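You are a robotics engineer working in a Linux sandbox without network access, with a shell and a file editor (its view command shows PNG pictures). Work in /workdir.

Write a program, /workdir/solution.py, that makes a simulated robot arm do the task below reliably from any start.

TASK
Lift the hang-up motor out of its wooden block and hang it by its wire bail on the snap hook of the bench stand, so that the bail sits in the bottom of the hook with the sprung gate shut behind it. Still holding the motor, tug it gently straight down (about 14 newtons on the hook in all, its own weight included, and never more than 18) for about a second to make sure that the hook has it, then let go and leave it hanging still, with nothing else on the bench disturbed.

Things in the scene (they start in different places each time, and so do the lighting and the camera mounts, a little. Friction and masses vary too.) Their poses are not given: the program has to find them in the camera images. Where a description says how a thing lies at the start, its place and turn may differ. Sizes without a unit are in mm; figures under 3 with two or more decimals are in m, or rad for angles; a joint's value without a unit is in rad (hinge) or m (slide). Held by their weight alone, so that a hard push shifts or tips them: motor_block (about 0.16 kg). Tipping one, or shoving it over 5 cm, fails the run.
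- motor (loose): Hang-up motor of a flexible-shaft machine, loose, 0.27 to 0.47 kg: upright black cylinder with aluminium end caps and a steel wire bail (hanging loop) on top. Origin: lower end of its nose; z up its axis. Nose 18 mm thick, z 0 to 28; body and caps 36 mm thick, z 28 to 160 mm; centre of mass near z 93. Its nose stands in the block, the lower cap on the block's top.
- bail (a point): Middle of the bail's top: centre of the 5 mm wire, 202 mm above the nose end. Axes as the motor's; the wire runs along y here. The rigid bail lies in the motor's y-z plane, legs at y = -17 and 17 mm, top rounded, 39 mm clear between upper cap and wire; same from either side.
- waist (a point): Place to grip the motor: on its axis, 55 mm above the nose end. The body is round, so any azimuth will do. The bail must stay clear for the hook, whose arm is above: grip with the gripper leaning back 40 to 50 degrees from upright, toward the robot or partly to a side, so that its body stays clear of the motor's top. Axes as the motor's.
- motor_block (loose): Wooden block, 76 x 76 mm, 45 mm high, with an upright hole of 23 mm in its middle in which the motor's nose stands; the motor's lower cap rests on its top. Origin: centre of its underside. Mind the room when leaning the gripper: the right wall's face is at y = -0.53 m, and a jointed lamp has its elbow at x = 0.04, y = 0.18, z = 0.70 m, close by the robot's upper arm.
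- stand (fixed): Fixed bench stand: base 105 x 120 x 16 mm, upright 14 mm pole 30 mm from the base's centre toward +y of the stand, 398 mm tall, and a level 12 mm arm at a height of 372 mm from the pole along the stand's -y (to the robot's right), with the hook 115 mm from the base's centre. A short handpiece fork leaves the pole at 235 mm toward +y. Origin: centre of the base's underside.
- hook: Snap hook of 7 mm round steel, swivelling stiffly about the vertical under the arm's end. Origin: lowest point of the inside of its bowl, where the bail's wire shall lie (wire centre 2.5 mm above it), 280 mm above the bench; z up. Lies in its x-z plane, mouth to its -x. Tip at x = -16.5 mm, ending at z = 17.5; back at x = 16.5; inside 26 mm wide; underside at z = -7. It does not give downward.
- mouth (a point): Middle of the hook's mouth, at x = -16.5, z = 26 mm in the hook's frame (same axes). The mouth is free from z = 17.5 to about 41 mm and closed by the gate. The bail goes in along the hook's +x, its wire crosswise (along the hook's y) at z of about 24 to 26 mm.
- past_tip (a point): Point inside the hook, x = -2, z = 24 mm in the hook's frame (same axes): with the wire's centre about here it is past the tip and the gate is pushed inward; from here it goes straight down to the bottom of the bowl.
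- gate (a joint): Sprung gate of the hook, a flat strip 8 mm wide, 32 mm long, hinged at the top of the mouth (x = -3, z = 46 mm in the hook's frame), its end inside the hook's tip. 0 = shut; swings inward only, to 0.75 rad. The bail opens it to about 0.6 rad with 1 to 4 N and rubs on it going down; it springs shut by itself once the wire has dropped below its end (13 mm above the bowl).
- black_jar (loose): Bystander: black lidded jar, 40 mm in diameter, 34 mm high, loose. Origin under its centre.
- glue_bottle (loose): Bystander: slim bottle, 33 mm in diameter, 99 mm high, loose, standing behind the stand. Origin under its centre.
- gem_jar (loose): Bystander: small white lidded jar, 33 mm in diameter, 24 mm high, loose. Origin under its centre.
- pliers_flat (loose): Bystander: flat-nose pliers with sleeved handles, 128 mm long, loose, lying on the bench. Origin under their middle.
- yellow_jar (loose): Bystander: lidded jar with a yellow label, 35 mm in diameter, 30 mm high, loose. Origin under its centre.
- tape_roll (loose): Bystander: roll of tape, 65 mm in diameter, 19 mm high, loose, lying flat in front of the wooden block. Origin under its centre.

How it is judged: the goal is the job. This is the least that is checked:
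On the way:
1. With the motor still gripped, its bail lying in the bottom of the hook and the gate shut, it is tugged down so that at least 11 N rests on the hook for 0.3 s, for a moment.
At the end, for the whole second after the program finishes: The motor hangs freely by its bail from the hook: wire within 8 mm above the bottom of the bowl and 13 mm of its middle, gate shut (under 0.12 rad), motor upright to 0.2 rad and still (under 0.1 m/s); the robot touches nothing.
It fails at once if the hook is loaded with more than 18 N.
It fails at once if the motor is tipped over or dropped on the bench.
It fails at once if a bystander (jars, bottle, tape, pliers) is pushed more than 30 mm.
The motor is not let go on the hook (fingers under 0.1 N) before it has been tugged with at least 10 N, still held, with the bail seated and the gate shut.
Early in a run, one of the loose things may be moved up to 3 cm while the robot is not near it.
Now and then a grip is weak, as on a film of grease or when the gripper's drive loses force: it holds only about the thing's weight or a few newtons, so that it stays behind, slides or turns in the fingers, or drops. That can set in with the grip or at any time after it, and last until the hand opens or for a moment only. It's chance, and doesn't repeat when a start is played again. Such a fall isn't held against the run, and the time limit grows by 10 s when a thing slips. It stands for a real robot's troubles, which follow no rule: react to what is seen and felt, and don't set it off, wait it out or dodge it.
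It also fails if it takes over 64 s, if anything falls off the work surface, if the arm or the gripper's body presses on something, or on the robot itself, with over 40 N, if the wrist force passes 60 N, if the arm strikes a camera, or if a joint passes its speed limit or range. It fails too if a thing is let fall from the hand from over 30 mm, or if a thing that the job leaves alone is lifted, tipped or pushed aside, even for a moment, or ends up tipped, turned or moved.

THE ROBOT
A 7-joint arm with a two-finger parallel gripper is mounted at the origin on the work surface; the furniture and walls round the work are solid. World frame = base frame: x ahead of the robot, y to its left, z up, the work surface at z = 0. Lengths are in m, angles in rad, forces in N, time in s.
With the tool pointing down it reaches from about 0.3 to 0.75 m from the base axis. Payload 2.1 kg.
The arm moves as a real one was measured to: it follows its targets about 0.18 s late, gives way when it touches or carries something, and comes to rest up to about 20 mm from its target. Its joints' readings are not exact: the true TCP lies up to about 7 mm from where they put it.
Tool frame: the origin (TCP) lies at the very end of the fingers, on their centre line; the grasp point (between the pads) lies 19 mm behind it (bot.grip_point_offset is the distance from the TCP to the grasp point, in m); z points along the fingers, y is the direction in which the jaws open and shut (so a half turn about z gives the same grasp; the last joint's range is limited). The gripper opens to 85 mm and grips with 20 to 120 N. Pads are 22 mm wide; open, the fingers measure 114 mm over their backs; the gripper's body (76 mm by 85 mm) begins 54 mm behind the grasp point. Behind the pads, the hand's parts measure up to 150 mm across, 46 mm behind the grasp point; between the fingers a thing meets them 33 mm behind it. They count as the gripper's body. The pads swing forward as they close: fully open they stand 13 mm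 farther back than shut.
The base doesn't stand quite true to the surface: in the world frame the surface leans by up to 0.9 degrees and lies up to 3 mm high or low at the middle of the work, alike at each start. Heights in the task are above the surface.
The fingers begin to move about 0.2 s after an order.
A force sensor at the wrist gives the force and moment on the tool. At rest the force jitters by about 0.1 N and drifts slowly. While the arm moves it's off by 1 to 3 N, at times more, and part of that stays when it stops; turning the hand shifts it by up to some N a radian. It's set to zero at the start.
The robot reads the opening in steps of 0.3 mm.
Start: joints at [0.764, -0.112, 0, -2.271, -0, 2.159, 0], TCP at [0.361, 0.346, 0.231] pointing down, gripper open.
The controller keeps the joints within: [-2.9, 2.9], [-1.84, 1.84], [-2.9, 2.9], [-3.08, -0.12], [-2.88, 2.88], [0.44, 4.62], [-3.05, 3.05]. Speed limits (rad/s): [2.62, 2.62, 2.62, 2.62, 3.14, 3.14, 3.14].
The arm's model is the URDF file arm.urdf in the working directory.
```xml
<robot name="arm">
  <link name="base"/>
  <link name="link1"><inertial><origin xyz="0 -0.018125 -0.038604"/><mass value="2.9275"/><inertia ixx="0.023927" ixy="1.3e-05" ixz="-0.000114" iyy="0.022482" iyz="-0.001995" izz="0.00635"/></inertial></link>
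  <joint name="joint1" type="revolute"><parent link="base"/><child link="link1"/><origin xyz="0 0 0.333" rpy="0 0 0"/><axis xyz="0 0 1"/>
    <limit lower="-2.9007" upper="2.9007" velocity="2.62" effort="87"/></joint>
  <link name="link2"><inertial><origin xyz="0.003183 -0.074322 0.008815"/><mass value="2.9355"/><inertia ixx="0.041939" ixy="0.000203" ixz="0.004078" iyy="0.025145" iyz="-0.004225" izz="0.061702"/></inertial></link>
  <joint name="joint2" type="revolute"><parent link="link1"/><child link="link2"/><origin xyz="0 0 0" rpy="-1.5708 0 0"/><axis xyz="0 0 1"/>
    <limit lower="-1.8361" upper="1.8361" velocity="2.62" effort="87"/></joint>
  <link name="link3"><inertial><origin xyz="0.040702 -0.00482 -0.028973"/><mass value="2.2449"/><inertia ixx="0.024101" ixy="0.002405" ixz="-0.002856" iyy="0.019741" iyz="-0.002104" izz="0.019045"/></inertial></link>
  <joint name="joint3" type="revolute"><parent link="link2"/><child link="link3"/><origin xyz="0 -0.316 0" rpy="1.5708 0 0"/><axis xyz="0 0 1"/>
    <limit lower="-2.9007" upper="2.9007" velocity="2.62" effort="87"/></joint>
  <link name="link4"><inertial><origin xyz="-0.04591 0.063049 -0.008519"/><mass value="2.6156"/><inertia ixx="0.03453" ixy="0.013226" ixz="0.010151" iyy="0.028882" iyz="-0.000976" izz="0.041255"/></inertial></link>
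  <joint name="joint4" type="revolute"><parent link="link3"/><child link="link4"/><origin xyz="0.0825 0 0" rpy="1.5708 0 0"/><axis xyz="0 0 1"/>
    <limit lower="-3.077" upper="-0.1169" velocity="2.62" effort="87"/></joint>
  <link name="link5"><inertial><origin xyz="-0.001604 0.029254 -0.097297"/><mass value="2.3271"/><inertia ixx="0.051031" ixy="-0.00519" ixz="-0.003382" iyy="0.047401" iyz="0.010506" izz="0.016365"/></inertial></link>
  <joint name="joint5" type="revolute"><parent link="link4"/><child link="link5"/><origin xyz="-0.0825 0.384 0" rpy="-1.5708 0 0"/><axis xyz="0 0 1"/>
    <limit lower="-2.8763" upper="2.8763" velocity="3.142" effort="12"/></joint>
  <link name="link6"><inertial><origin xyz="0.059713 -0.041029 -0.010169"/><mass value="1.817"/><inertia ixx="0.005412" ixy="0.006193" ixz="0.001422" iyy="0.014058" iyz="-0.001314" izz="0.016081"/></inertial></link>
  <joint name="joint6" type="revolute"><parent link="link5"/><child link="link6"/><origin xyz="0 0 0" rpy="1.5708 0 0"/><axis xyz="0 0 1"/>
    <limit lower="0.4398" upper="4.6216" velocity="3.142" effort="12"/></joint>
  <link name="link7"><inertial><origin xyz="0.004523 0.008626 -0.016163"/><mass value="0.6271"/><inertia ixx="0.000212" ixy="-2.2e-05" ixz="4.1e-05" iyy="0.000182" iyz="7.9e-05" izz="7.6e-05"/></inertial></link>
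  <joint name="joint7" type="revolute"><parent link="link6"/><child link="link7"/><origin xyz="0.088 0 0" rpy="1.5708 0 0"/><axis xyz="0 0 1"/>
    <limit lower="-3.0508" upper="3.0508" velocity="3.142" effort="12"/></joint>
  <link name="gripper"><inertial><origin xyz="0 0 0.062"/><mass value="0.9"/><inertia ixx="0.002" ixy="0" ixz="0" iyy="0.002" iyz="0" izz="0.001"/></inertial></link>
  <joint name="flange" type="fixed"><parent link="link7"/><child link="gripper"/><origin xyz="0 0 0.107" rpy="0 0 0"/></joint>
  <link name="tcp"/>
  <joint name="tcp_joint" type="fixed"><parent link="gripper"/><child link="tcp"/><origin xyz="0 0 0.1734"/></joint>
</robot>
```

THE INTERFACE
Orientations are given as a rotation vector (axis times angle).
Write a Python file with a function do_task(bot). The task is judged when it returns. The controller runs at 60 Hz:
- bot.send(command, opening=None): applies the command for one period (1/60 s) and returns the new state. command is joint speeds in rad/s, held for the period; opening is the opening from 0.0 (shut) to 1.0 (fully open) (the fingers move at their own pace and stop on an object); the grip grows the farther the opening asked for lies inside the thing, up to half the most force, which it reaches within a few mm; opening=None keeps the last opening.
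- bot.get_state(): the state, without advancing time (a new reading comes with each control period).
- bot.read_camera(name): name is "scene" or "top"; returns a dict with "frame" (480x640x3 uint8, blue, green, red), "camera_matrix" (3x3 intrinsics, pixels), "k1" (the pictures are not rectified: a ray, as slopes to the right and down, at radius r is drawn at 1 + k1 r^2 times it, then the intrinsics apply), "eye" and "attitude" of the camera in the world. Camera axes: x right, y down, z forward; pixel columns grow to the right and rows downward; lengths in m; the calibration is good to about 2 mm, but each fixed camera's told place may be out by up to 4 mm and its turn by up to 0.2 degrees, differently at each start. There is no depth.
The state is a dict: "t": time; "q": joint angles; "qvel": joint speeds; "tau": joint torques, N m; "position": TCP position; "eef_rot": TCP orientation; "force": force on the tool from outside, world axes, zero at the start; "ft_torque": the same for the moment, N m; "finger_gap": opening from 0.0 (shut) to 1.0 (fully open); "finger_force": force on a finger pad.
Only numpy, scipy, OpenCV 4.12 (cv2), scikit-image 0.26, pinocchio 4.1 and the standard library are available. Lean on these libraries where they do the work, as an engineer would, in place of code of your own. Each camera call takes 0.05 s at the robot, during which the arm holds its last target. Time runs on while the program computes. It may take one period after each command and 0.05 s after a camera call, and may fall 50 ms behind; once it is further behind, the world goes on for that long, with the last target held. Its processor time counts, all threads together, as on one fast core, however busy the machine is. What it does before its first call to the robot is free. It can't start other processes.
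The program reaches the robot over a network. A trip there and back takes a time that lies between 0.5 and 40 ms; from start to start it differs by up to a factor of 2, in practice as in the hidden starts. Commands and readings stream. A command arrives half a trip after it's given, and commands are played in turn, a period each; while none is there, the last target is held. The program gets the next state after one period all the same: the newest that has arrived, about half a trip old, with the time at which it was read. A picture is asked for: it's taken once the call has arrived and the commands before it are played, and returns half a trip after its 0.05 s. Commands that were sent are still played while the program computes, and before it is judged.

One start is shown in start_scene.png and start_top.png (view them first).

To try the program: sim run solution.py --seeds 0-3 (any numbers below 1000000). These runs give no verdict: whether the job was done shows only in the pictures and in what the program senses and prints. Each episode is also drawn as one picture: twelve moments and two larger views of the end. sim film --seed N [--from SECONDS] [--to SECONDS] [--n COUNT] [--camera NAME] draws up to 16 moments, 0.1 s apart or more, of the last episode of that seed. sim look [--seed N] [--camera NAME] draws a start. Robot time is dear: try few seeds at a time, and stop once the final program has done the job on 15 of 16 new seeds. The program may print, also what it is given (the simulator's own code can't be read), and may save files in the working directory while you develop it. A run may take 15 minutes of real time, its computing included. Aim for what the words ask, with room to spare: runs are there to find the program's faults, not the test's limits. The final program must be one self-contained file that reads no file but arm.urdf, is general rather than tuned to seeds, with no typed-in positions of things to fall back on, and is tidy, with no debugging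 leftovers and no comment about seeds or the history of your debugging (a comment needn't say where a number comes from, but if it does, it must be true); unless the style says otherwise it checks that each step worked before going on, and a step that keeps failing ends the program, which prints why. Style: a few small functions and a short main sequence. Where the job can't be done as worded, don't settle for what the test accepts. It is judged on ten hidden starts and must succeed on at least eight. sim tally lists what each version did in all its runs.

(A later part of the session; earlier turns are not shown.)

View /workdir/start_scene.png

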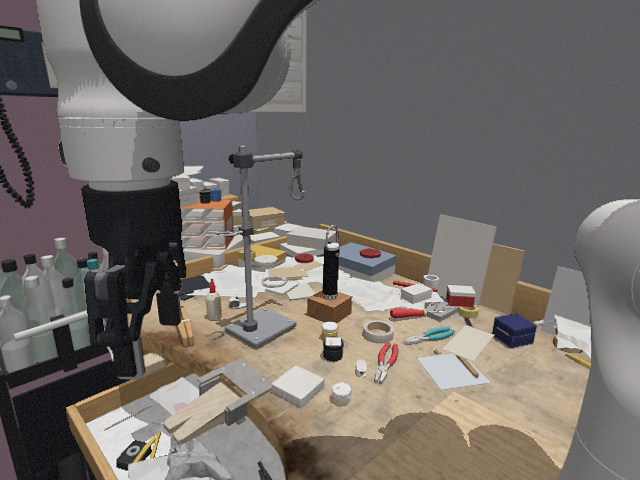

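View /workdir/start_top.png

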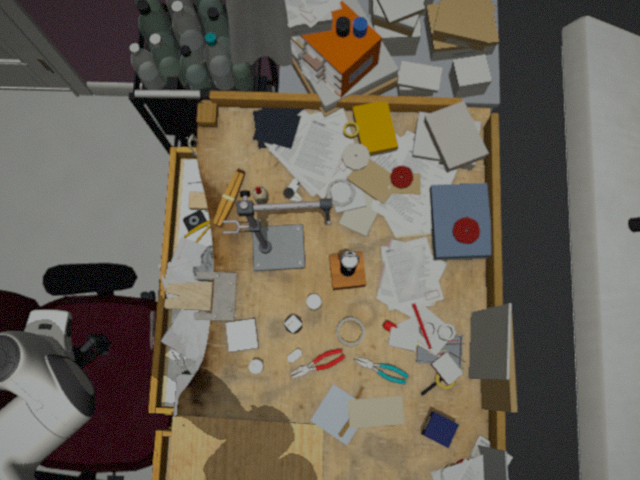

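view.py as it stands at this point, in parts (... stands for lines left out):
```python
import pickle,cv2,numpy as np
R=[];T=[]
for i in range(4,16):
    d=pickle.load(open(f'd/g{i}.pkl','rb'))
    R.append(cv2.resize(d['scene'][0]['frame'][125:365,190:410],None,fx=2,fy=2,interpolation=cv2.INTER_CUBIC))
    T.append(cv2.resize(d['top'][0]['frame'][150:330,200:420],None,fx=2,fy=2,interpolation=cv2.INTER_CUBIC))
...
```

```bash
cd /workdir; cat > src.py <<'E'
"""Hang the motor by its bail on the snap hook, tug it, and let go.

Poses come from fitting outline models to both cameras. The held motor is measured beside
the hook, so that the errors of the cameras and of the arm cancel. The tug goes by force.
"""
from collections import deque

import cv2
import numpy as np
import pinocchio as pin
from scipy import ndimage
from scipy.optimize import least_squares, minimize

MM = 1e-3
DT = 1 / 60
X, Y, Z = np.eye(3)

HOOK_HEIGHT = 280 * MM
NOSE_IN_BLOCK = 17 * MM     # height of the nose end while the motor stands in its block
NOSE_CLEAR = 60 * MM        # nose height that clears the block and keeps the bail under the hook
BAIL = 202 * MM * Z
WAIST = 62 * MM * Z         # a little high, to keep the fingertips off the block
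LEAN = np.radians(48)
HAND_BIAS = 5 * MM * Y      # mean offset of the hand, as the cameras see it, from where the joints put it
STROKE = 85 * MM
SHUT, OPEN = 0.0, 1.0
TUG = 14.0                  # newtons on the hook, the motor's weight included


class Failure(Exception):
    """A step did not work."""


class Miss(Failure):
    """The bail did not get into the hook."""


class Slip(Failure):
    """The motor has slid or turned in the fingers."""


def unit(v):
    return v / np.sqrt((v * v).sum(-1, keepdims=True))


def heading(v):
    return np.arctan2(v[1], v[0])


def turn(rotvec):
    return pin.exp3(np.asarray(rotvec, float))


def pose(position=(0, 0, 0), rotvec=(0, 0, 0)):
    return pin.SE3(turn(rotvec), np.asarray(position, float))


def turn_about(point, rotvec):
    return pose(point, rotvec) * pose(-point)


def yaw(place):
    return heading(place.rotation[:, 0])


def upright(place, height):
    """`place`, stood upright at a height."""
    return pose(np.r_[place.translation[:2], height], yaw(place) * Z)


# ---------------------------------------------------------------- outline models
# A model takes the camera's place in the thing's frame and gives a list of edges, in mm.
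# An edge is (sign, points, outward normals): the thing is DARKER or LIGHTER than what lies
# outside the edge, or just OTHER in colour.
DARKER, LIGHTER, OTHER = 1, -1, 0


def tube(sign, path, radius, count, eye):
    """Both flanks of a round bar that follows a polyline."""
    path = np.array(path, float)
    run = np.r_[0, np.cumsum(np.linalg.norm(np.diff(path, axis=0), axis=1))]
    cuts = np.column_stack([np.interp(np.linspace(0, run[-1], count + 1), run, c) for c in path.T])
    middle = (cuts[1:] + cuts[:-1]) / 2
    out = unit(np.cross(np.diff(cuts, axis=0), middle - eye))
    out = np.vstack([out, -out])
    return sign, np.vstack([middle, middle]) + radius * out, out


def rim(sign, centre, radius, first, last, count, eye):
    """Arc of a level circle, in degrees from the side that faces the camera."""
    angle = heading(eye) + np.radians(np.linspace(first, last, count))
    radial = np.column_stack([np.cos(angle), np.sin(angle), np.zeros(count)])
    points = centre + radius * radial
    return sign, points, unit(np.cross(np.cross(Z, radial), eye - points))


def turned(model, angle, eye):
    """A model's edges, turned about z."""
    rotation = turn(angle * Z)
    return [(sign, points @ rotation.T, out @ rotation.T) for sign, points, out in model(eye @ rotation)]


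def from_above(eye):
    return unit(eye)[2] > 0.8


def pole_model(eye):
    """The stand's pole and its two clamps, from the pole's foot."""
    return [tube(DARKER, [362 * Z, 382 * Z], 17, 3, eye), tube(DARKER, [228 * Z, 242 * Z], 12, 2, eye),
            tube(OTHER, [40 * Z, 350 * Z], 7, 4, eye)]


def swivel_model(eye):
    """The swivel and the sleeve on the arm's end, from the hook's origin with the stand's axes."""
    edges = [tube(DARKER, [65 * Z, 81 * Z], 7.7, 5, eye), tube(DARKER, [(0, 8, 92), (0, -8, 92)], 9.3, 4, eye)]
    if from_above(eye):
        return edges + [tube(DARKER, [(-7, 0, 92), (7, 0, 92)], 10.5, 4, eye)]
    return edges + [rim(DARKER, 65 * Z, 7.7, -40, 40, 4, eye)]


def stand_model(eye):
    """The swivel, the arm and the top of the pole, in the swivel's frame."""
    return swivel_model(eye) + [tube(OTHER, [(0, 15, 92), (0, 120, 92)], 6, 14, eye),
                                tube(OTHER, [(0, 145, -20), (0, 145, 60)], 7, 5, eye)]


def gate_model(eye, opened=0.0):
    hinge, along = np.array([-3.0, 0, 46]), turn((0.33 - opened) * Y) @ -Z
    return [tube(DARKER, [hinge + 6 * along, hinge + 29 * along], 3.5, 8, eye)]


def hook_model(eye):
    if from_above(eye):
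        return [tube(OTHER, [(-8, 0, 31), (-13, 0, 17)], 4, 5, eye),
                tube(OTHER, [(-16.5, 0, 16), (-16.5, 0, 8)], 3.5, 3, eye)]
    bowl = [(-16.5 * np.cos(a), 0, 13 - 16.5 * np.sin(a)) for a in np.linspace(0, np.pi, 13)]
    return gate_model(eye) + [tube(OTHER, [(-16.5, 0, 16), *bowl, (16.5, 0, 32)], 3.5, 30, eye)]


def body_model(eye):
    """The motor's black body and upper cap, which look alike from all sides."""
    if from_above(eye):
        return [rim(LIGHTER, 153 * Z, 17.5, -70, 70, 12, eye), rim(OTHER, 155 * Z, 18, 85, 275, 14, eye),
                tube(DARKER, [70 * Z, 140 * Z], 17.5, 5, eye)]
    return [tube(DARKER, [90 * Z, 147 * Z], 17.3, 16, eye), rim(LIGHTER, 150 * Z, 17.5, -55, 55, 12, eye),
            rim(LIGHTER, 157 * Z, 17.5, -50, 50, 6, eye), rim(LIGHTER, 159.5 * Z, 15.5, 120, 240, 6, eye)]


def bail_model(eye):
    """The bail, and the black grommet on the cap."""
    arch = [(0, 17 * np.cos(a), 185 + 17 * np.sin(a)) for a in np.linspace(0, np.pi, 13)]
    return [tube(OTHER, [(0, 17, 163), *arch, (0, -17, 163)], 2.5, 24, eye),
            rim(DARKER, np.array([12.5, 0, 161]), 4, 0, 324, 10, eye)]


def motor_model(eye):
    return body_model(eye) + bail_model(eye)


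# ---------------------------------------------------------------- vision
CAMERAS = ("scene", "top")
HOOK_SEEN, MOTOR_SEEN, MOTOR_CLEAR = 60, 190, 270    # least matches that count


class View:
    """One camera's picture, averaged over some frames. `shift` corrects its calibration, in pixels."""

    def __init__(self, bot, name, shift=(0, 0), frames=2):
        shots = [bot.read_camera(name) for _ in range(frames)]
        self.image = np.mean([shot["frame"] for shot in shots], axis=0, dtype=np.float32)
        self.matrix, self.k1 = shots[0]["camera_matrix"], shots[0]["k1"]
        self.eye, self.axes = np.array(shots[0]["eye"]), turn(shots[0]["attitude"])
        self.shift = np.array(shift, float)

    def project(self, points):
        rays = (points - self.eye) @ self.axes
        right, down = rays[..., 0] / rays[..., 2], rays[..., 1] / rays[..., 2]
        bend, centre = 1 + self.k1 * (right ** 2 + down ** 2), self.matrix[:2, 2] + self.shift
        return np.stack([right * bend * self.matrix[0, 0] + centre[0], down * bend * self.matrix[1, 1] + centre[1]], -1)

    def outline(self, model, place, reach):
        """Signs, and pairs of points `reach` mm outside and inside the model's edges."""
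        edges = model(place.actInv(self.eye) / MM)
        signs = np.concatenate([np.full(len(points), sign) for sign, points, _ in edges])
        return signs, MM * np.vstack([p + side * reach * out for side in (1, -1) for _, p, out in edges])

    def contrast(self, outline, position, rotation):
        """How well the picture bears out an outline, for one position or a column of them."""
        signs, probes = outline
        pixels = self.project(probes @ rotation.T + np.reshape(position, (-1, 1, 3))).astype(np.float32)
        colours = cv2.remap(self.image, pixels, None, cv2.INTER_LINEAR, borderMode=cv2.BORDER_REPLICATE)
        step, grey = colours[:, :len(signs)] - colours[:, len(signs):], np.full(3, 1 / 3, np.float32)
        return np.arcsinh(np.where(signs == OTHER, np.abs(step) @ grey, signs * (step @ grey)) / 10).sum(-1)

    def survey(self, model, place, positions, reach):
        """Contrast of a model, turned as `place`, at each of many positions."""
        outline = self.outline(model, place, reach)
        batches = np.array_split(positions.reshape(-1, 3), positions.size * len(outline[0]) // 12000 + 1)
        scores = np.concatenate([self.contrast(outline, batch, place.rotation) for batch in batches])
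        return scores.reshape(positions.shape[:-1])


def match(views, model, place, reach=1.5):
    return sum(v.contrast(v.outline(model, place, reach), place.translation, place.rotation)[0] for v in views)


def search_bench(views, model, height):
    """Match of an upright model on a 5 mm grid over the bench within reach: (positions, scores)."""
    xs, ys = np.arange(0.35, 0.8, 5 * MM), np.arange(-0.45, 0.25, 5 * MM)
    grid = np.stack(np.meshgrid(xs, ys, height, indexing="ij"), -1)[:, :, 0]
    maps = [v.survey(model, pose(grid.mean((0, 1))), grid, 4) for v in views]
    return grid, sum(ndimage.maximum_filter(m, 3) + 0.2 * m for m in maps)


def search_along(views, model, place, axes, span, step):
    """`place`, shifted by up to `span` mm along each of some axes to where the model matches best."""
    ticks = np.arange(-span, span + step / 2, step) * MM
    grid = place.translation + np.stack(np.meshgrid(*[ticks] * len(axes)), -1).reshape(-1, len(axes)) @ axes
    scores = sum(v.survey(model, place, grid, max(step, 1.5)) for v in views)
    return pin.SE3(place.rotation, grid[scores.argmax()])


def search_near(views, model, place, span, step):
    return search_along(views, model, place, np.eye(3), span, step)


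def search_across(view, model, place, span, step):
    return search_along([view], model, place, view.axes[:, :2].T, span, step)


def fit_yaw(views, model, place, span, step=0.06):
    """`place`, turned about its own z by up to `span` to where the model matches best."""
    angles = np.linspace(-span, span, int(2 * span / step) + 1)
    scores = ndimage.gaussian_filter1d([match(views, model, place * pose(rotvec=a * Z)) for a in angles], 1)
    weights = np.exp(scores - scores.max()) * (abs(angles - angles[scores.argmax()]) < 0.25)
    return place * pose(rotvec=np.average(angles, weights=weights) * Z)


def register(views, model, stand, span, step):
    """Find the stand in each view alone, place it between them, and shift the views to agree with that."""
    pixels = [v.project(search_across(v, model, stand, span, step).translation) for v in views]

    def shifts(xy):
        return [p - v.project(np.r_[xy, HOOK_HEIGHT]) + v.shift for v, p in zip(views, pixels)]

    best = least_squares(lambda xy: np.ravel(shifts(xy)), stand.translation[:2]).x
    for view, shift in zip(views, shifts(best)):
        view.shift = shift
    return pin.SE3(stand.rotation, np.r_[best, HOOK_HEIGHT])


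def find_stand(views):
    """Rough pose of the swivel's frame: a swivel with a pole 145 mm from it."""
    _, pole = search_bench(views, pole_model, 0.0)
    grid, swivel = search_bench(views, swivel_model, HOOK_HEIGHT)
    angles, top = np.arange(-0.8, 0.8, 0.03), views[1:]
    both = np.array([swivel + ndimage.shift(pole, -turn(a * Z)[:2, 1] * 145 / 5, order=0) for a in angles])
    k, i, j = np.unravel_index(both.argmax(), both.shape)
    tries = [search_across(top[0], stand_model, pose(grid[i, j], (angles[k] + a) * Z), 14, 2)
             for a in np.linspace(-0.09, 0.09, 7)]
    return fit_yaw(top, stand_model, max(tries, key=lambda t: match(top, stand_model, t)), 0.04, 0.01)


def find_hook(views):
    """The hook's pose. Also sets the views' shifts, so that both agree on where it is."""
    stand = register(views, stand_model, find_stand(views), 14, 1)
    for _ in range(2):
        swivel = yaw(fit_yaw(views, hook_model, stand, 0.7)) - yaw(stand)
        stand = register(views, lambda eye: stand_model(eye) + turned(hook_model, swivel, eye), stand, 2, 0.25)
    hook = fit_yaw(views, hook_model, stand, 0.7)
    if match(views, hook_model, hook) < HOOK_SEEN:
        raise Failure("the hook is not to be seen")
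    return hook


def fit_motor(views, model, place, tilt_spread):
    """Refine the motor's position and tilt, which is expected within `tilt_spread` of the given one."""
    outlines = [v.outline(model, place, 1.5) for v in views]

    def moved(x):
        return place * pose(x[:3] * MM) * turn_about(0.15 * Z, np.r_[x[3:] / 100, 0])

    def cost(x):
        at = moved(x)
        seen = sum(v.contrast(o, at.translation, at.rotation)[0] for v, o in zip(views, outlines))
        return x[3:] @ x[3:] / (100 * tilt_spread) ** 2 - seen

    options = {"initial_simplex": 1.5 * np.eye(6, 5, -1), "xatol": 0.1, "fatol": 0.1}
    return moved(minimize(cost, np.zeros(5), method="Nelder-Mead", options=options).x)


def refine_motor(views, place, tilt_spread):
    """Best fit of the whole motor near `place`, tried from several turns about its axis."""
    tries = [search_near(views, motor_model, place * pose(rotvec=a * Z), 1.5, 1.5) for a in np.linspace(-0.4, 0.4, 7)]
    place = max(tries, key=lambda t: match(views, motor_model, t))
    return fit_yaw(views, bail_model, fit_motor(views, motor_model, place, tilt_spread), 0.15)


def find_standing_motor(views, last=None):
    """The upright motor, within 4 cm of where it `last` stood or else anywhere on the bench."""
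    if last is None:
        grid, scores = search_bench(views, body_model, NOSE_IN_BLOCK)
        place = pose(grid[np.unravel_index(scores.argmax(), scores.shape)])
    else:
        place = search_along(views, body_model, upright(last, last.translation[2]), np.eye(3)[:2], 42, 3)
    place = fit_motor(views, body_model, search_near(views, body_model, place, 12, 2), 0.005)
    place = refine_motor(views, fit_yaw(views, bail_model, place, np.pi), 0.005)
    if match(views, motor_model, place) < MOTOR_SEEN:
        raise Failure("no standing motor is to be seen")
    return place


def find_held_motor(views, expected, in_hook):
    """The motor near where it is expected or, failing that, slid along its axis and tipped any way."""
    place = search_near(views, motor_model, expected, 14, 2)
    # The hook hides too much of the bail for its turn to be measured there.
    place = fit_motor(views, motor_model, place, 0.015) if in_hook else refine_motor(views, place, 0.015)
    score = match(views, motor_model, place)
    if score < MOTOR_CLEAR:
        tilts = np.linspace(-0.48, 0.48, 13)
        tries = [expected * turn_about(WAIST, [a, b, 0]) * pose(-0.04 * Z) for a in tilts for b in tilts]
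        tries = [search_along(views, body_model, t, t.rotation.T[2:], 64, 4) for t in tries]
        tries = sorted(tries, key=lambda t: -match(views, body_model, t, 4))[:3]
        tries = [fit_motor(views, body_model, search_near(views, body_model, t, 6, 2), 0.2) for t in tries]
        best = max((refine_motor(views, t, 0.05) for t in tries), key=lambda t: match(views, motor_model, t))
        if match(views, motor_model, best) > score + 15:
            place = best
    if match(views, motor_model, place) < MOTOR_SEEN:
        raise Failure("the motor is not to be seen in the fingers")
    return place


def gate_is_shut(views, hook):
    angles = np.arange(0, 0.8, 0.1)
    scores = [match(views[:1], lambda eye, a=a: gate_model(eye, a), hook) for a in angles]
    return angles[np.argmax(scores)] < 0.25


# ---------------------------------------------------------------- arm
# The arm acts as springs toward its target, one at each joint and one at the flange, with dry
# friction in the joints. The figures roughly fit its logged motion.
JOINT_SPRINGS = np.diag([40.0, 30, 50, 25, 35, 25, 10])
FLANGE_SPRINGS = np.diag([400.0] * 3 + [15.0] * 3)
JOINT_FRICTION = np.array([0.72, 1.12, 0.68, 0.85, 0.78, 0.48, 0.43])
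LAG_PERIODS = 14


def ease(seconds):
    return (1 - np.cos(np.linspace(0, np.pi, round(seconds / DT) + 1)[1:])) / 2


class Arm:
    """Tracks the joint reference `q`, making up for friction and sag, and adds the force `push` at a point."""

    def __init__(self, bot):
        self.bot, self.state = bot, bot.get_state()
        self.model = pin.buildModelFromUrdf("arm.urdf")
        self.data = self.model.createData()
        self.tcp, self.flange = self.model.getFrameId("tcp"), self.model.getFrameId("gripper")
        self.readings = deque([self.state], 4)
        self.target = np.array(self.state["q"])
        self.anchor()

    def anchor(self):
        """Take where the arm is as the reference, without changing its target."""
        self.q = np.array(self.state["q"])
        self.past = deque([self.q] * LAG_PERIODS, LAG_PERIODS)
        self.trim = self.target - self.q
        self.drive, self.error = np.zeros((2, 7))
        self.push, self.push_point = np.zeros((2, 3))

    def pose(self):
        return pose(self.state["position"], self.state["eef_rot"])

    def gap(self):
        return self.state["finger_gap"] * STROKE

    def force(self):
        return np.mean([state["force"] for state in self.readings], axis=0)

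    def moment(self):
        """Moment at the wrist, in the tool's axes."""
        return np.mean([state["ft_torque"] for state in self.readings], axis=0) @ self.pose().rotation

    def forward(self, q):
        pin.framesForwardKinematics(self.model, self.data, q)
        return self.data.oMf[self.tcp].copy()

    def jacobian(self, q, frame):
        return pin.computeFrameJacobian(self.model, self.data, q, frame, pin.LOCAL_WORLD_ALIGNED)

    def inverse(self, goal):
        """Joint angles for a tool pose near the reference, drawing the elbow toward the upright plane."""
        q = self.q
        for _ in range(2):
            at, jacobian = self.forward(q), self.jacobian(q, self.tcp)
            elbow = -0.002 * q * np.eye(7)[2]
            error = np.r_[goal.translation - at.translation, pin.log3(goal.rotation @ at.rotation.T)] - jacobian @ elbow
            change = elbow + jacobian.T @ np.linalg.solve(jacobian @ jacobian.T + 1e-4 * np.eye(6), error)
            q = np.clip(q + change / max(1, abs(change).max() / 0.02),
                        self.model.lowerPositionLimit + 0.1, self.model.upperPositionLimit - 0.1)
        return q

    def step(self, q, opening=None, track=True):
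        """One period toward `q`. Without `track` the arm stays a plain spring."""
        if track:
            speed, self.error = (q - self.q) / DT, self.past[0] - self.state["q"]
            self.trim = np.clip(self.trim + 3.5 * DT * self.error / (1 + (speed / 0.2) ** 2), -0.1, 0.1)
            self.drive = 0.9 * np.clip((speed + 5 * self.error) / 0.02, -1, 1)
        wrench = np.r_[self.push, np.cross(self.push_point - self.state["position"], self.push)]
        torque = JOINT_FRICTION * self.drive + self.jacobian(q, self.tcp).T @ wrench
        flange = self.jacobian(q, self.flange)
        give = np.linalg.solve(JOINT_SPRINGS + flange.T @ FLANGE_SPRINGS @ flange, torque)
        command = np.clip((q + self.trim + 0.7 * self.error + give - self.target) / DT, -2, 2)
        self.state = self.bot.send(command, opening)
        self.q, self.target = q, self.target + command * DT
        self.past.append(q)
        self.readings.append(self.state)

    def hold(self, seconds, opening=None):
        self.drive = np.zeros(7)
        for _ in range(round(seconds / DT)):
            self.step(self.q, opening, track=False)

    def swing(self, q, seconds):
        start = self.q
        for u in ease(seconds):
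            self.step(start + u * (q - start))

    def move(self, goal, speed, stop=lambda: False):
        """Straight line at a mean `speed`. False if `stop` ended it early."""
        start = self.forward(self.q)
        shift, spin = goal.translation - start.translation, pin.log3(goal.rotation @ start.rotation.T)
        length = max(np.linalg.norm(shift), 0.18 * np.linalg.norm(spin))
        for u in np.r_[ease(0.3 + length / speed), np.ones(LAG_PERIODS)]:
            self.step(self.inverse(pin.SE3(turn(u * spin) @ start.rotation, start.translation + u * shift)))
            if stop():
                self.q, self.error = np.array(self.state["q"]), np.zeros(7)
                self.hold(0.4)
                return False
        return True

    def settle(self, within):
        """Come to rest at the reference."""
        goal, calm = self.forward(self.q), 0
        for _ in range(75):
            self.step(self.q)
            off = self.pose().actInv(goal)
            near = np.linalg.norm(off.translation) < within and np.linalg.norm(pin.log3(off.rotation)) < 8 * within
            calm = calm + 1 if near else 0
            if calm > 8:
                break
        self.hold(0.1)


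# ---------------------------------------------------------------- the job
class Job:
    """What is known of the hook and the motor, and the means to look again."""

    def __init__(self, bot):
        self.bot, self.arm = bot, Arm(bot)
        self.views = [View(bot, name, frames=3) for name in CAMERAS]
        self.hook = find_hook(self.views)
        self.stood = find_standing_motor(self.views)    # where the motor last stood on its own
        self.in_hand = None                             # the motor's pose in the tool's frame
        self.free_force = self.arm.force()              # wrist force while the motor touches nothing
        self.weight = 0.0

    def look(self):
        self.views = [View(self.bot, name, old.shift) for name, old in zip(CAMERAS, self.views)]
        return self.views

    def motor(self):
        return self.arm.pose() * self.in_hand

    def wire(self):
        """The middle of the bail's top in the hook's frame, in mm."""
        return self.hook.actInv(self.motor().act(BAIL)) / MM

    def contact(self):
        return self.arm.force() - self.free_force

    def measure(self, in_hook=False):
        """Update the motor's place in the hand. True if it has slid or turned there."""
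        if self.arm.gap() < 25 * MM:
            raise Failure("the motor is not in the fingers")
        expected = self.motor()
        seen = find_held_motor(self.look(), expected, in_hook)
        note('held', expected.homogeneous, self.hook.homogeneous, self.views[0].shift, self.views[1].shift, seen.homogeneous, in_hook) #D
        change = expected.actInv(seen)
        slipped = abs(change.act(WAIST)[2] - WAIST[2]) > 6 * MM or change.rotation[2, 2] < np.cos(0.08)
        if slipped or not in_hook or np.linalg.norm(change.act(BAIL) - BAIL) > 3 * MM:
            self.in_hand = self.arm.pose().actInv(seen)
        print(' ', __import__('sys')._getframe(1).f_code.co_name, 't %.1f' % self.arm.state['t'], 'dcap', np.round((seen.act(.16 * Z) - expected.act(.16 * Z)) / MM, 1), 'drot', np.degrees(pin.log3(change.rotation)).round(1), [round(match([v], motor_model, seen)) for v in self.views], 'F', self.contact().round(1), round(self.arm.state['finger_force']), 'wire', self.wire().round(1), 'nose', ((seen.translation - self.stood.translation) / MM).round(1), 'SLIP' * int(slipped)) #D
        return slipped

    def carry(self, motor, speed, force=7.0, moment=np.inf):
        """Move the motor in a straight line. False if it meets `force`, or its `moment` on the wrist changes."""
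        before = self.arm.moment()[1]

        def stop():
            return np.linalg.norm(self.contact()) > force or abs(self.arm.moment()[1] - before) > moment

        return self.arm.move(motor * self.in_hand.inverse(), speed, stop)

    def at_hook(self, x, z):
        """The upright motor with its wire at (x, z) mm in the hook's frame. The wire lies crosswise, or
        a little askew where the wrist would otherwise hide the hook or be out of reach."""
        rotation = turn(twist(self.hook, self.motor()) * Z)
        azimuth = heading(rotation @ self.arm.pose().rotation[:, 2])
        skew = np.clip(np.clip(azimuth, 0.15, 1.3) - azimuth, -0.35, 0.35)
        return pose(self.hook.act(np.array([x, 0, z]) * MM) - BAIL, (yaw(self.motor()) + skew) * Z) * pin.SE3(rotation, 0 * Z)

    def off_hook(self):
        """The motor, drawn straight back from the hook until it can pass in front of it."""
        return pose(self.hook.rotation[:, 0] * min(0, -55 - self.wire()[0]) * MM) * self.motor()


def twist(hook, motor):
    """Turn that sets the bail crosswise to the hook; the arm has more room for turns to the left."""
    return (yaw(hook) - yaw(motor) + 1.2) % np.pi - 1.2


def grasp_pose(job):
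    """Leaning grip from the robot's right, from a side that suits the turn to the hook and spares the wall."""
    waist = job.stood.act(WAIST)
    waist[2] = max(waist[2], NOSE_IN_BLOCK + WAIST[2] - 2 * MM)
    most = np.arcsin(np.clip((waist[1] + 0.42) / 0.28, 0, 0.8))
    azimuth = max(heading(waist) + 0.35, min(0.45 - twist(job.hook, job.stood), most))
    rotation = turn(azimuth * Z) @ turn((np.pi - LEAN) * Y)
    return pin.SE3(rotation, waist + rotation[:, 2] * job.bot.grip_point_offset - HAND_BIAS)


def swing_over(job):
    """Turn toward the motor with the arm tucked in, clear of the stand, and then reach out."""
    grasp = grasp_pose(job)
    job.arm.swing(np.array([heading(grasp.translation) - 0.45, -0.25, 0, -2.55, 1.0, 2.05, 0.9]), 2.2)
    job.arm.move(grasp * pose(-0.125 * Z), 0.12)


def reach(job):
    """Bring the open fingers round the motor, looking twice on the way in case it has been moved."""
    arm = job.arm
    job.stood = find_standing_motor(job.look(), job.stood)
    arm.move(grasp_pose(job) * pose(-0.07 * Z), 0.1)
    job.stood = find_standing_motor(job.look(), job.stood)
    grasp, before = grasp_pose(job), arm.force()
    print('motor', job.stood.translation, np.degrees(yaw(job.stood)).round(), 'az', np.degrees(heading(grasp.rotation[:, 2])).round(), 'hook', job.hook.translation, np.degrees(yaw(job.hook)).round(), round(match(job.views, motor_model, job.stood)), round(match(job.views, hook_model, job.hook))) #D
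    if np.linalg.norm(grasp.actInv(arm.pose()).translation[:2]) > 10 * MM:
        arm.move(grasp * pose(-0.07 * Z), 0.1)
    if not arm.move(grasp, 0.07, lambda: np.linalg.norm(arm.force() - before) > 12):
        raise Failure("the hand met something on its way to the motor")
    arm.settle(1.5 * MM)


def centre_fingers(arm):
    """Close slowly until one pad touches, then shift the hand so that gripping won't drag the block."""
    arm.hold(0.5, 60 * MM / STROKE)
    before = arm.moment()[0]
    for gap in np.arange(60, 32, -18 * DT) * MM:
        arm.hold(DT, gap / STROKE)
        side = before - arm.moment()[0]
        if abs(side) > 0.05 or arm.state["finger_force"] > 2:
            break
    gap = arm.gap()
    print('  touch', round(gap * 1e3, 1), round(side, 3), round(arm.state["finger_force"], 1)) #D
    if gap > 38 * MM:
        arm.hold(DT, gap / STROKE + 0.03)
        arm.move(arm.pose() * pose(np.sign(side) * (gap - 35 * MM) / 2 * Y), 0.03)
        arm.settle(1.2 * MM)


def pick(job):
    arm = job.arm
    reach(job)
    job.free_force = arm.force()
    centre_fingers(arm)
    job.in_hand = arm.pose().actInv(job.stood)
    arm.hold(0.6, SHUT)
    job.measure()
    arm.anchor()
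    if not job.carry(pose((NOSE_CLEAR - job.motor().translation[2]) * Z) * job.motor(), 0.05, force=14):
        raise Failure("the motor is stuck")
    arm.settle(2 * MM)
    job.weight = np.clip(-job.contact()[2], 2.6, 4.6)
    job.free_force = arm.force()
    if job.measure():
        raise Slip("the motor slipped while it was lifted")


def bring(job, goal, speed, within):
    """Carry the motor through free air, stopping to look whenever its weight seems to leave the hand."""
    for _ in range(3):
        arrived = job.carry(goal, speed, moment=0.25)
        if arrived:
            job.arm.settle(within)
        if job.measure():
            raise Slip("the motor slipped on the way to the hook")
        if arrived:
            return
    raise Failure("something is in the motor's way")


def present(job):
    """Bring the wire in front of the hook's mouth."""
    if job.wire()[0] > -50 and not job.carry(job.off_hook(), 0.05):
        raise Failure("the motor cannot be drawn back from the hook")
    bring(job, job.at_hook(-55, 25), 0.1, 2 * MM)
    bring(job, job.at_hook(-34, 25), 0.04, 0.8 * MM)


def seated(wire):
    return abs(wire[0]) < 8 and abs(wire[1]) < 7 and -2 < wire[2] < 8


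def thread(job):
    """Push the wire through the gate and lower it into the bowl."""
    job.free_force = job.arm.force()
    if job.carry(job.at_hook(-27, 25), 0.02):
        job.carry(job.at_hook(-2, 25), 0.02)
    slipped = job.measure(in_hook=True)
    x, y, z = job.wire()
    if x > -9 and abs(y) < 7 and z > -2:
        job.carry(job.at_hook(-1, 4), 0.02)
        job.arm.hold(0.2)
        job.arm.anchor()
        load_hook(job, job.weight + 1, 0.1, 8)
        slipped |= job.measure(in_hook=True)
        if seated(job.wire()):
            return
        job.arm.anchor()
        job.carry(job.at_hook(job.wire()[0], 25), 0.03, force=10)
    raise Slip("the motor slipped at the hook's mouth") if slipped else Miss("the bail missed the hook")


def stands(job):
    """Whether the held motor's nose is on the bench, or home in the block."""
    nose = job.motor().translation
    return nose[2] < 6 * MM or np.all(abs(nose - job.stood.translation) < np.array([12, 12, 5]) * MM)


def next_place_down(job):
    """Next goal for the motor on its way back to where it stood."""
    motor, home = job.motor(), job.stood
    height, aside = motor.translation[2], np.linalg.norm((motor.translation - home.translation)[:2])
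    if (aside < 12 * MM and height < 41 * MM) or (aside < 1.5 * MM and height > 48 * MM):
        return upright(home, home.translation[2] - 1 * MM)
    if job.wire()[0] > -50 and job.wire()[2] > -15:
        return job.off_hook()
    return upright(motor if height < 50 * MM else home, 55 * MM)


def set_down(job):
    """Stand the motor in its block, or on the bench if it has slid down that far, and draw the hand back."""
    arm = job.arm
    if job.motor().rotation[2, 2] < np.cos(0.55):
        raise Failure("the motor has turned too far in the fingers to be stood up")
    for _ in range(8):
        if stands(job):
            break
        if job.carry(next_place_down(job), 0.07, force=job.weight + 2):
            arm.settle(1 * MM)
        job.measure()
    else:
        raise Failure("the motor could not be stood down for a new grip")
    job.stood = upright(job.motor(), job.motor().translation[2])
    if job.motor().rotation[2, 2] < np.cos(0.03) and job.carry(job.stood, 0.04, force=12):
        arm.settle(1 * MM)
    arm.hold(0.6, OPEN)
    job.in_hand = None
    arm.move(arm.pose() * pose(-0.1 * Z), 0.1)


def hang(job):
    for _ in range(4):
        try:
            if job.in_hand is None:
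                pick(job)
            present(job)
            thread(job)
            return
        except Miss as miss:
            print(f"Trying again: {miss}.")
        except Slip as slip:
            print(f"Taking a new grip: {slip}.")
            set_down(job)
    raise Failure("the bail could not be got onto the hook")


def load_hook(job, load, seconds, give):
    """Rest `load` newtons on the hook, straight down, for `seconds`. False if the hand sinks `give` mm instead."""
    arm, held, floor = job.arm, 0, job.wire()[2] - give
    arm.push_point = job.hook.translation
    for _ in range(round((seconds + 3) / DT)):
        lack = load * Z - job.contact()
        arm.push = np.clip(arm.push - np.clip([2, 2, 2.5] * lack, -10, 10) * DT, [-5, -5, -load - 5], 5)
        arm.hold(DT)
        held = held + DT if abs(lack[2]) < 1.2 else 0
        if held >= seconds or job.wire()[2] < floor:
            break
    print('  load', round(load, 1), round(held, 2), 't %.1f' % arm.state['t'], job.wire().round(1), job.contact().round(1), arm.push.round(1)) #D
    return held >= seconds


def regrip_on_hook(job):
    """Open the hand a little and grip anew. The motor is first swung aside, so that it rests on one pad."""
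    arm, hanging = job.arm, job.motor()
    axis = unit(np.cross(arm.pose().rotation[:, 1], Z))
    arm.anchor()
    if job.carry(turn_about(hanging.act(BAIL), 0.25 * axis) * hanging, 0.05, force=10):
        grip = arm.state["finger_gap"]
        for u in np.r_[ease(0.9), 1 - ease(0.6)]:
            arm.hold(DT, grip + u * 9 * MM / STROKE)
        arm.hold(0.5, SHUT)
    job.carry(hanging, 0.05, force=12)
    arm.hold(0.2)
    arm.anchor()


def tug(job):
    for attempt in range(4):
        if not (gate_is_shut(job.views, job.hook) or gate_is_shut(job.look(), job.hook)):
            raise Failure("the gate has not shut behind the bail")
        if load_hook(job, TUG, 1.0, 3.5):
            print(f"Tugged with {job.contact()[2]:.1f} N on the hook.")
            return
        print("The fingers slid under the tug.")
        job.arm.push[2] = max(job.arm.push[2], -job.weight)
        load_hook(job, job.weight, 0.1, 8)
        if attempt > 0:
            regrip_on_hook(job)
            load_hook(job, job.weight + 1, 0.1, 8)
        job.measure(in_hook=True)
        if not seated(job.wire()):
            raise Failure("the bail is not in the bowl")
    raise Failure("the grip will not bear the tug")


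def let_go(job):
    arm = job.arm
    load_hook(job, job.weight, 0.2, 8)
    arm.hold(0.8, OPEN)
    arm.anchor()
    hanging = job.motor()
    arm.move(arm.pose() * pose(-0.1 * Z), 0.08)
    arm.hold(0.3)
    motor = find_held_motor(job.look(), hanging, in_hook=True)
    wire, tilt = job.hook.actInv(motor.act(BAIL)) / MM, np.arccos(motor.rotation[2, 2])
    if not (seated(wire) and tilt < 0.1 and gate_is_shut(job.views, job.hook)):
        raise Failure("the motor does not hang as it should")
    print(f"The motor hangs with the gate shut, its wire at {wire.round(1)} mm, tilted {tilt:.2f} rad.")


def do_task(bot):
    try:
        job = Job(bot)
        swing_over(job)
        hang(job)
        tug(job)
        let_go(job)
    except Failure as failure:
        print(f"Stopped: {failure}.")
E
python - <<'E'
s=open('src.py').read()
a=s.index("        rotation = turn(twist(self.hook");b=s.index("    def off_hook")
s=s[:a]+'''        angle = twist(self.hook, self.motor())
        azimuth = heading(self.arm.pose().rotation[:, 2]) + angle
        skew = np.clip(np.clip(azimuth, 0.15, 1.3) - azimuth, -0.35, 0.35)
        return pose(self.hook.act(np.array([x, 0, z]) * MM) - BAIL, (yaw(self.motor()) + angle + skew) * Z)

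'''+s[b:]
open('src.py','w').write(s)
E
cat > mk.sh <<'E'
cat src.py p_dev.py > dev.py; grep -v '#D$' src.py > solution.py
E
sh mk.sh
cat > off2.py <<'E'
import pickle,time
from solution import *
class FB:
    def __init__(s,d): s.d=d;s.i=0
    def read_camera(s,n): s.i+=1; return s.d[n][s.i%len(s.d[n])]
np.set_printoptions(precision=4,suppress=True,linewidth=160)
for i in range(16):
    b=FB(pickle.load(open(f'd/g{i}.pkl','rb')));V=[View(b,'scene'),View(b,'top')]
    h=find_hook(V);m=find_standing_motor(V);m2=find_standing_motor(V,pose([.025,-.015,0])*m)
    print(i,h.translation,round(np.degrees(yaw(h))),m.translation,round(np.degrees(yaw(m))),((m2.translation-m.translation)*1e3).round(1),round(np.degrees(yaw(m2))),round(match(V,motor_model,m)),round(match(V,hook_model,h)),gate_is_shut(V,h))
E
OMP_NUM_THREADS=1 python off2.py; sim run dev.py --seeds 21,22,24,28
```

```text
0 [ 0.6651 -0.1171  0.28  ] 7 [ 0.5865 -0.1487  0.0161] -26 [-0.4 -0.   0.1] -26 330 123 True
1 [ 0.6184 -0.1047  0.28  ] 6 [ 0.5686 -0.2662  0.0166] -12 [ 0.2 -0.5 -0.1] -7 343 104 True
2 [ 0.6591 -0.1138  0.28  ] -2 [ 0.5751 -0.203   0.0179] -25 [ 0.1  0.1 -0.2] -25 369 127 True
3 [ 0.6847 -0.103   0.28  ] -3 [ 0.5533 -0.2057  0.0152] -55 [ 0.  -0.1  0.1] -55 374 160 True
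4 [ 0.6811 -0.1153  0.28  ] -1 [ 0.5882 -0.2077  0.0174] -45 [ 0.1 -0.5 -0.1] -45 391 128 True
5 [ 0.7061 -0.1019  0.28  ] 6 [ 0.6409 -0.2662  0.0149] -45 [ 0.3  0.  -0.1] -46 339 123 True
6 [ 0.628 -0.17   0.28 ] 11 [ 0.57   -0.2073  0.0179] -52 [ 0.1 -0.   0. ] -52 365 122 True
7 [ 0.6866 -0.064   0.28  ] -3 [ 0.5856 -0.2294  0.0165] -16 [ 0.6 -0.1 -0.7] -16 341 102 True
8 [ 0.609  -0.1164  0.28  ] 6 [ 0.5542 -0.2156  0.0171] -34 [ 0.2 -0.5 -0. ] -33 317 104 True
9 [ 0.6211 -0.1378  0.28  ] -2 [ 0.5474 -0.1923  0.0167] -7 [-0.3  0.4  0.1] -7 362 124 True
10 [ 0.6456 -0.1042  0.28  ] -17 [ 0.6091 -0.1545  0.0152] -6 [ 0.4 -0.2 -0. ] -6 408 135 True
11 [ 0.6264 -0.1196  0.28  ] 10 [ 0.5644 -0.2123  0.017 ] -44 [ 0.   0.2 -0. ] -44 360 148 True
12 [ 0.6914 -0.1127  0.28  ] -6 [ 0.6401 -0.2603  0.0172] -31 [-0.8  0.9  0. ] -31 359 111 True
13 [ 0.6808 -0.1048  0.28  ] 0 [ 0.5847 -0.1441  0.0148] -24 [-0.2  0.2  0.1] -24 395 99 True
14 [ 0.6717 -0.1159  0.28  ] 1 [ 0.5997 -0.2625  0.0159] 13 [-0.3  0.2 -0. ] 13 330 99 True
15 [ 0.7016 -0.122   0.28  ] 13 [ 0.5719 -0.2287  0.0165] -20 [ 0.2  0.5 -0.1] -21 380 125 True
seed 21: ran (34.37 s, 2.36 s of it while the program computed)
  peaks (forces smoothed over 0.04 s; joint_speed as a share of its limit): {'wrist_N': 11.23, 'joint_speed': 0.45}
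  printed:
    motor [ 0.5861 -0.2647  0.014 ] -56.0 az -4.0 hook [ 0.6819 -0.1294  0.28  ] 28.0 365 131
      touch 36.5 0.063 0.5
      pick t 11.7 dcap [-0.3 -0.1  0.7] drot [0.5 0.5 1.3] [205, 152] F [-1.3  0.5  4.1] 59 wire [-148.4  -75.1  -63.2] nose [0.2 2.  0.8] 
      pick t 14.0 dcap [ 0.8 -1.6 -1.6] drot [0.5 0.7 8.7] [188, 152] F [0. 0. 0.] 60 wire [-148.9  -77.5  -19.2] nose [ 0.9  2.4 44.8] 
      bring t 17.5 dcap [2.7 2.8 2.3] drot [  0.1  -0.3 -13. ] [177, 151] F [-0.4  0.6 -0.3] 60 wire [-51.4   1.3  27. ] nose [ 50.3 112.6  91. ] 
      bring t 20.2 dcap [ 0.8 -0.3  0.4] drot [ 0.8 -0.4  1.8] [193, 157] F [-0.5  0.4  0.1] 60 wire [-33.9  -1.5  25. ] nose [ 67.1 121.   89. ] 
      thread t 23.4 dcap [-1.   0.4 -0. ] drot [-0.4 -0.4  0. ] [190, 136] F [-2.4 -0.6 -0.5] 60 wire [-3.7  0.2 24.5] nose [ 92.7 133.1  88.5] 
      load 3.9 0.12 t 26.2 [-1.2 -0.1  3.6] [ 0.2 -0.1  3.1] [-0.1 -0.1 -4.5]
      thread t 26.2 dcap [-0.2  1.  -0.1] drot [-0.2  0.1  0. ] [176, 133] F [ 0.2 -0.1  3.1] 60 wire [-1.2 -0.1  3.6] nose [ 94.1 135.1  67.5] 
      load 14.0 1.0 t 28.8 [ 0.8 -2.   1.6] [ 0.7 -0.2 14.1] [  4.3  -1.1 -15.9]
    Tugged with 14.1 N on the hook.
      load 2.9 0.22 t 29.4 [ 1.2 -2.4  2.3] [ 0.3 -0.1  3.4] [ 5.  -1.2 -4.6]
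    The motor hangs with the gate shut, its wire at [ 0.2 -0.   2.8] mm, tilted 0.02 rad.
    log 14
seed 22: ran (33.93 s, 1.84 s of it while the program computed)
  peaks (forces smoothed over 0.04 s; joint_speed as a share of its limit): {'wrist_N': 10.88, 'joint_speed': 0.42}
  printed:
    motor [ 0.6119 -0.2106  0.0165] 28.0 az 48.0 hook [ 0.6682 -0.1147  0.28  ] -5.0 363 110
      touch 42.9 -0.052 0.5
      pick t 12.7 dcap [0.1 0.1 0.2] drot [-0.5  0.1 -1.5] [200, 147] F [-0.3 -0.9  0.6] 61 wire [ -46.4 -100.5  -61. ] nose [ 0.8 -1.   0.4] 
      pick t 14.8 dcap [ 1.8 -0.9 -0.6] drot [0.9 0.5 5.1] [188, 150] F [0. 0. 0.] 61 wire [ -43.9 -101.7  -18.1] nose [ 0.2 -0.5 43.4] 
      bring t 18.1 dcap [-3.4 -2.2 -1.4] drot [-0.9  0.6 -1.7] [209, 155] F [ 0.5 -0.4  0.1] 61 wire [-58.2  -1.5  23. ] nose [-4.2 97.1 84.5] 
      bring t 20.1 dcap [-0.1  0.2 -0.2] drot [ 0.4 -0.2 -1.1] [202, 148] F [ 0.2 -1.1  0. ] 61 wire [-34.5  -1.1  24.9] nose [22.6 98.9 86.4] 
      thread t 23.1 dcap [ 0.7 -0.7 -0.7] drot [ 0.1  0.2 -0. ] [198, 139] F [-1.7  1.  -0.2] 61 wire [-3.2  0.1 24.6] nose [53.1 96.  85.3] 
      load 4.2 0.12 t 26.0 [-0.8 -0.   3.5] [0.4 0.4 3.5] [ 0.4  0.8 -4.5]
      thread t 26.0 dcap [ 1.9  0.  -1.1] drot [-0.1  0.8 -0. ] [181, 140] F [0.4 0.4 3.5] 61 wire [-0.8 -0.   3.5] nose [55.  95.9 63.9] 
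      load 14.0 1.0 t 28.5 [-0.9  0.2  2.8] [ 0.4 -0.1 13.9] [  2.2   0.9 -15.2]
    Tugged with 13.9 N on the hook.
      load 3.2 0.22 t 29.3 [-0.4  0.4  3.4] [ 0.1 -0.   3.8] [ 2.5  0.9 -3.7]
    The motor hangs with the gate shut, its wire at [ 0.6 -0.3  2. ] mm, tilted 0.01 rad.
    log 17
seed 24: ran (31.61 s, 1.48 s of it while the program computed)
  peaks (forces smoothed over 0.04 s; joint_speed as a share of its limit): {'wrist_N': 10.25, 'joint_speed': 0.42}
  printed:
    motor [ 0.5855 -0.1993  0.0186] -10.0 az 3.0 hook [ 0.6609 -0.1383  0.28  ] 12.0 378 104
      touch 45.9 -0.077 0.6
      pick t 11.5 dcap [ 0.1  0.1 -0.1] drot [-0.1  0.4 -4. ] [229, 148] F [ 0.2 -0.1  0.8] 63 wire [-84.1 -44.  -59.2] nose [-0.7  0.1  0.2] 
      pick t 13.6 dcap [ 0.1  0.4 -0.7] drot [ 0.5 -0.3  1.7] [217, 150] F [0. 0. 0.] 63 wire [-84.5 -43.3 -19.6] nose [-0.   2.4 39.8] 
      bring t 15.6 dcap [ 3.7  4.  -1.3] drot [-0.1  0.4  1.8] [217, 161] F [0.9 0.2 0.3] 63 wire [-50.8   4.4  23.9] nose [23.6 53.3 83.3] 
      bring t 17.4 dcap [-1.3 -0.8 -0.1] drot [ 0.8 -0.4 -5.7] [211, 156] F [ 0.6 -0.1  0.1] 63 wire [-36.   -0.8  24.9] nose [41.3 55.4 84.3] 
      thread t 21.1 dcap [-0.2  0.1  0.5] drot [ 0.4 -0.7 -0. ] [187, 147] F [-1.8 -0.3 -0.1] 63 wire [-3.3 -0.  24.6] nose [73.4 62.1 84.5] 
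      load 4.5 0.12 t 23.8 [-0.9 -0.3  4. ] [0.9 0.  3.7] [ 1.   0.3 -4.6]
      thread t 23.8 dcap [-0.3  1.5  1.3] drot [-0.7 -0.3 -0. ] [193, 141] F [0.9 0.  3.7] 63 wire [-0.9 -0.3  4. ] nose [75.5 60.6 64.7] 
      load 14.0 1.0 t 26.4 [ 0.2 -0.6  3. ] [ 0.1  0.1 14. ] [  4.4  -0.1 -15.3]
    Tugged with 14.0 N on the hook.
      load 3.5 0.22 t 27.1 [ 0.7 -0.8  3.6] [-0.2  0.1  4.1] [ 4.3 -0.1 -4.5]
    The motor hangs with the gate shut, its wire at [2.7 1.  4.4] mm, tilted 0.01 rad.
    log 15
seed 28: ran (33.93 s, 1.66 s of it while the program computed)
  peaks (forces smoothed over 0.04 s; joint_speed as a share of its limit): {'wrist_N': 10.38, 'joint_speed': 0.44}
  printed:
    motor [ 0.5842 -0.249   0.0163] -11.0 az -2.0 hook [ 0.7043 -0.115   0.28  ] 18.0 333 121
      touch 41.9 -0.116 0.6
      pick t 12.6 dcap [-0.6  1.   0.4] drot [0.1 0.5 1.8] [173, 160] F [-0.2 -0.2  0.6] 61 wire [-154.5  -91.3  -61. ] nose [-1.6  1.5  0.7] 
      pick t 14.7 dcap [ 0.3 -0.2 -0.4] drot [ 0.4  0.4 -1.3] [186, 172] F [0. 0. 0.] 61 wire [-154.5  -92.1  -18.3] nose [-2.4  2.3 43.5] 
      bring t 17.4 dcap [ 3.6  2.1 -0.7] drot [-0.1 -0.   6.3] [185, 147] F [ 0.2 -0.8 -0.2] 61 wire [-51.6   0.8  23.4] nose [ 70.6 118.6  85. ] 
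      bring t 19.9 dcap [-2.2 -0.1 -0.4] drot [ 0.2  0.1 -5.1] [170, 148] F [-0.1 -0.7 -0.2] 61 wire [-36.1   0.9  24.9] nose [ 85.1 124.5  86.6] 
      thread t 23.4 dcap [-0.5 -0.4 -0.2] drot [ 0.1 -0.9 -0. ] [150, 173] F [-2.  -0.7  0.1] 61 wire [-3.2 -0.3 24.6] nose [118.9 133.6  86.1] 
      load 4.5 0.12 t 26.3 [-0.5  0.5  3.5] [ 0.6 -0.6  3.7] [ 0.4 -0.8 -5.3]
      thread t 26.3 dcap [0.7 0.8 0. ] drot [-0.   0.2 -0. ] [164, 141] F [ 0.6 -0.6  3.7] 61 wire [-0.5  0.5  3.5] nose [119.5 135.1  65.2] 
      load 14.0 1.0 t 28.7 [-0.7  0.3  2.8] [ 0.4  0.  13.9] [  2.5  -1.3 -15.8]
    Tugged with 13.9 N on the hook.
      load 3.5 0.22 t 29.4 [-0.3  0.   3.5] [0.4 0.3 4. ] [ 3.  -0.9 -4.9]
    The motor hangs with the gate shut, its wire at [1.3 0.5 2.7] mm, tilted 0.00 rad.
    log 16
seed 21 drawn, picture: /workdir/pics/film_34_21.png
seed 22 drawn, picture: /workdir/pics/film_34_22.png
seed 24 drawn, picture: /workdir/pics/film_34_24.png
seed 28 drawn, picture: /workdir/pics/film_34_28.png
4 run
```

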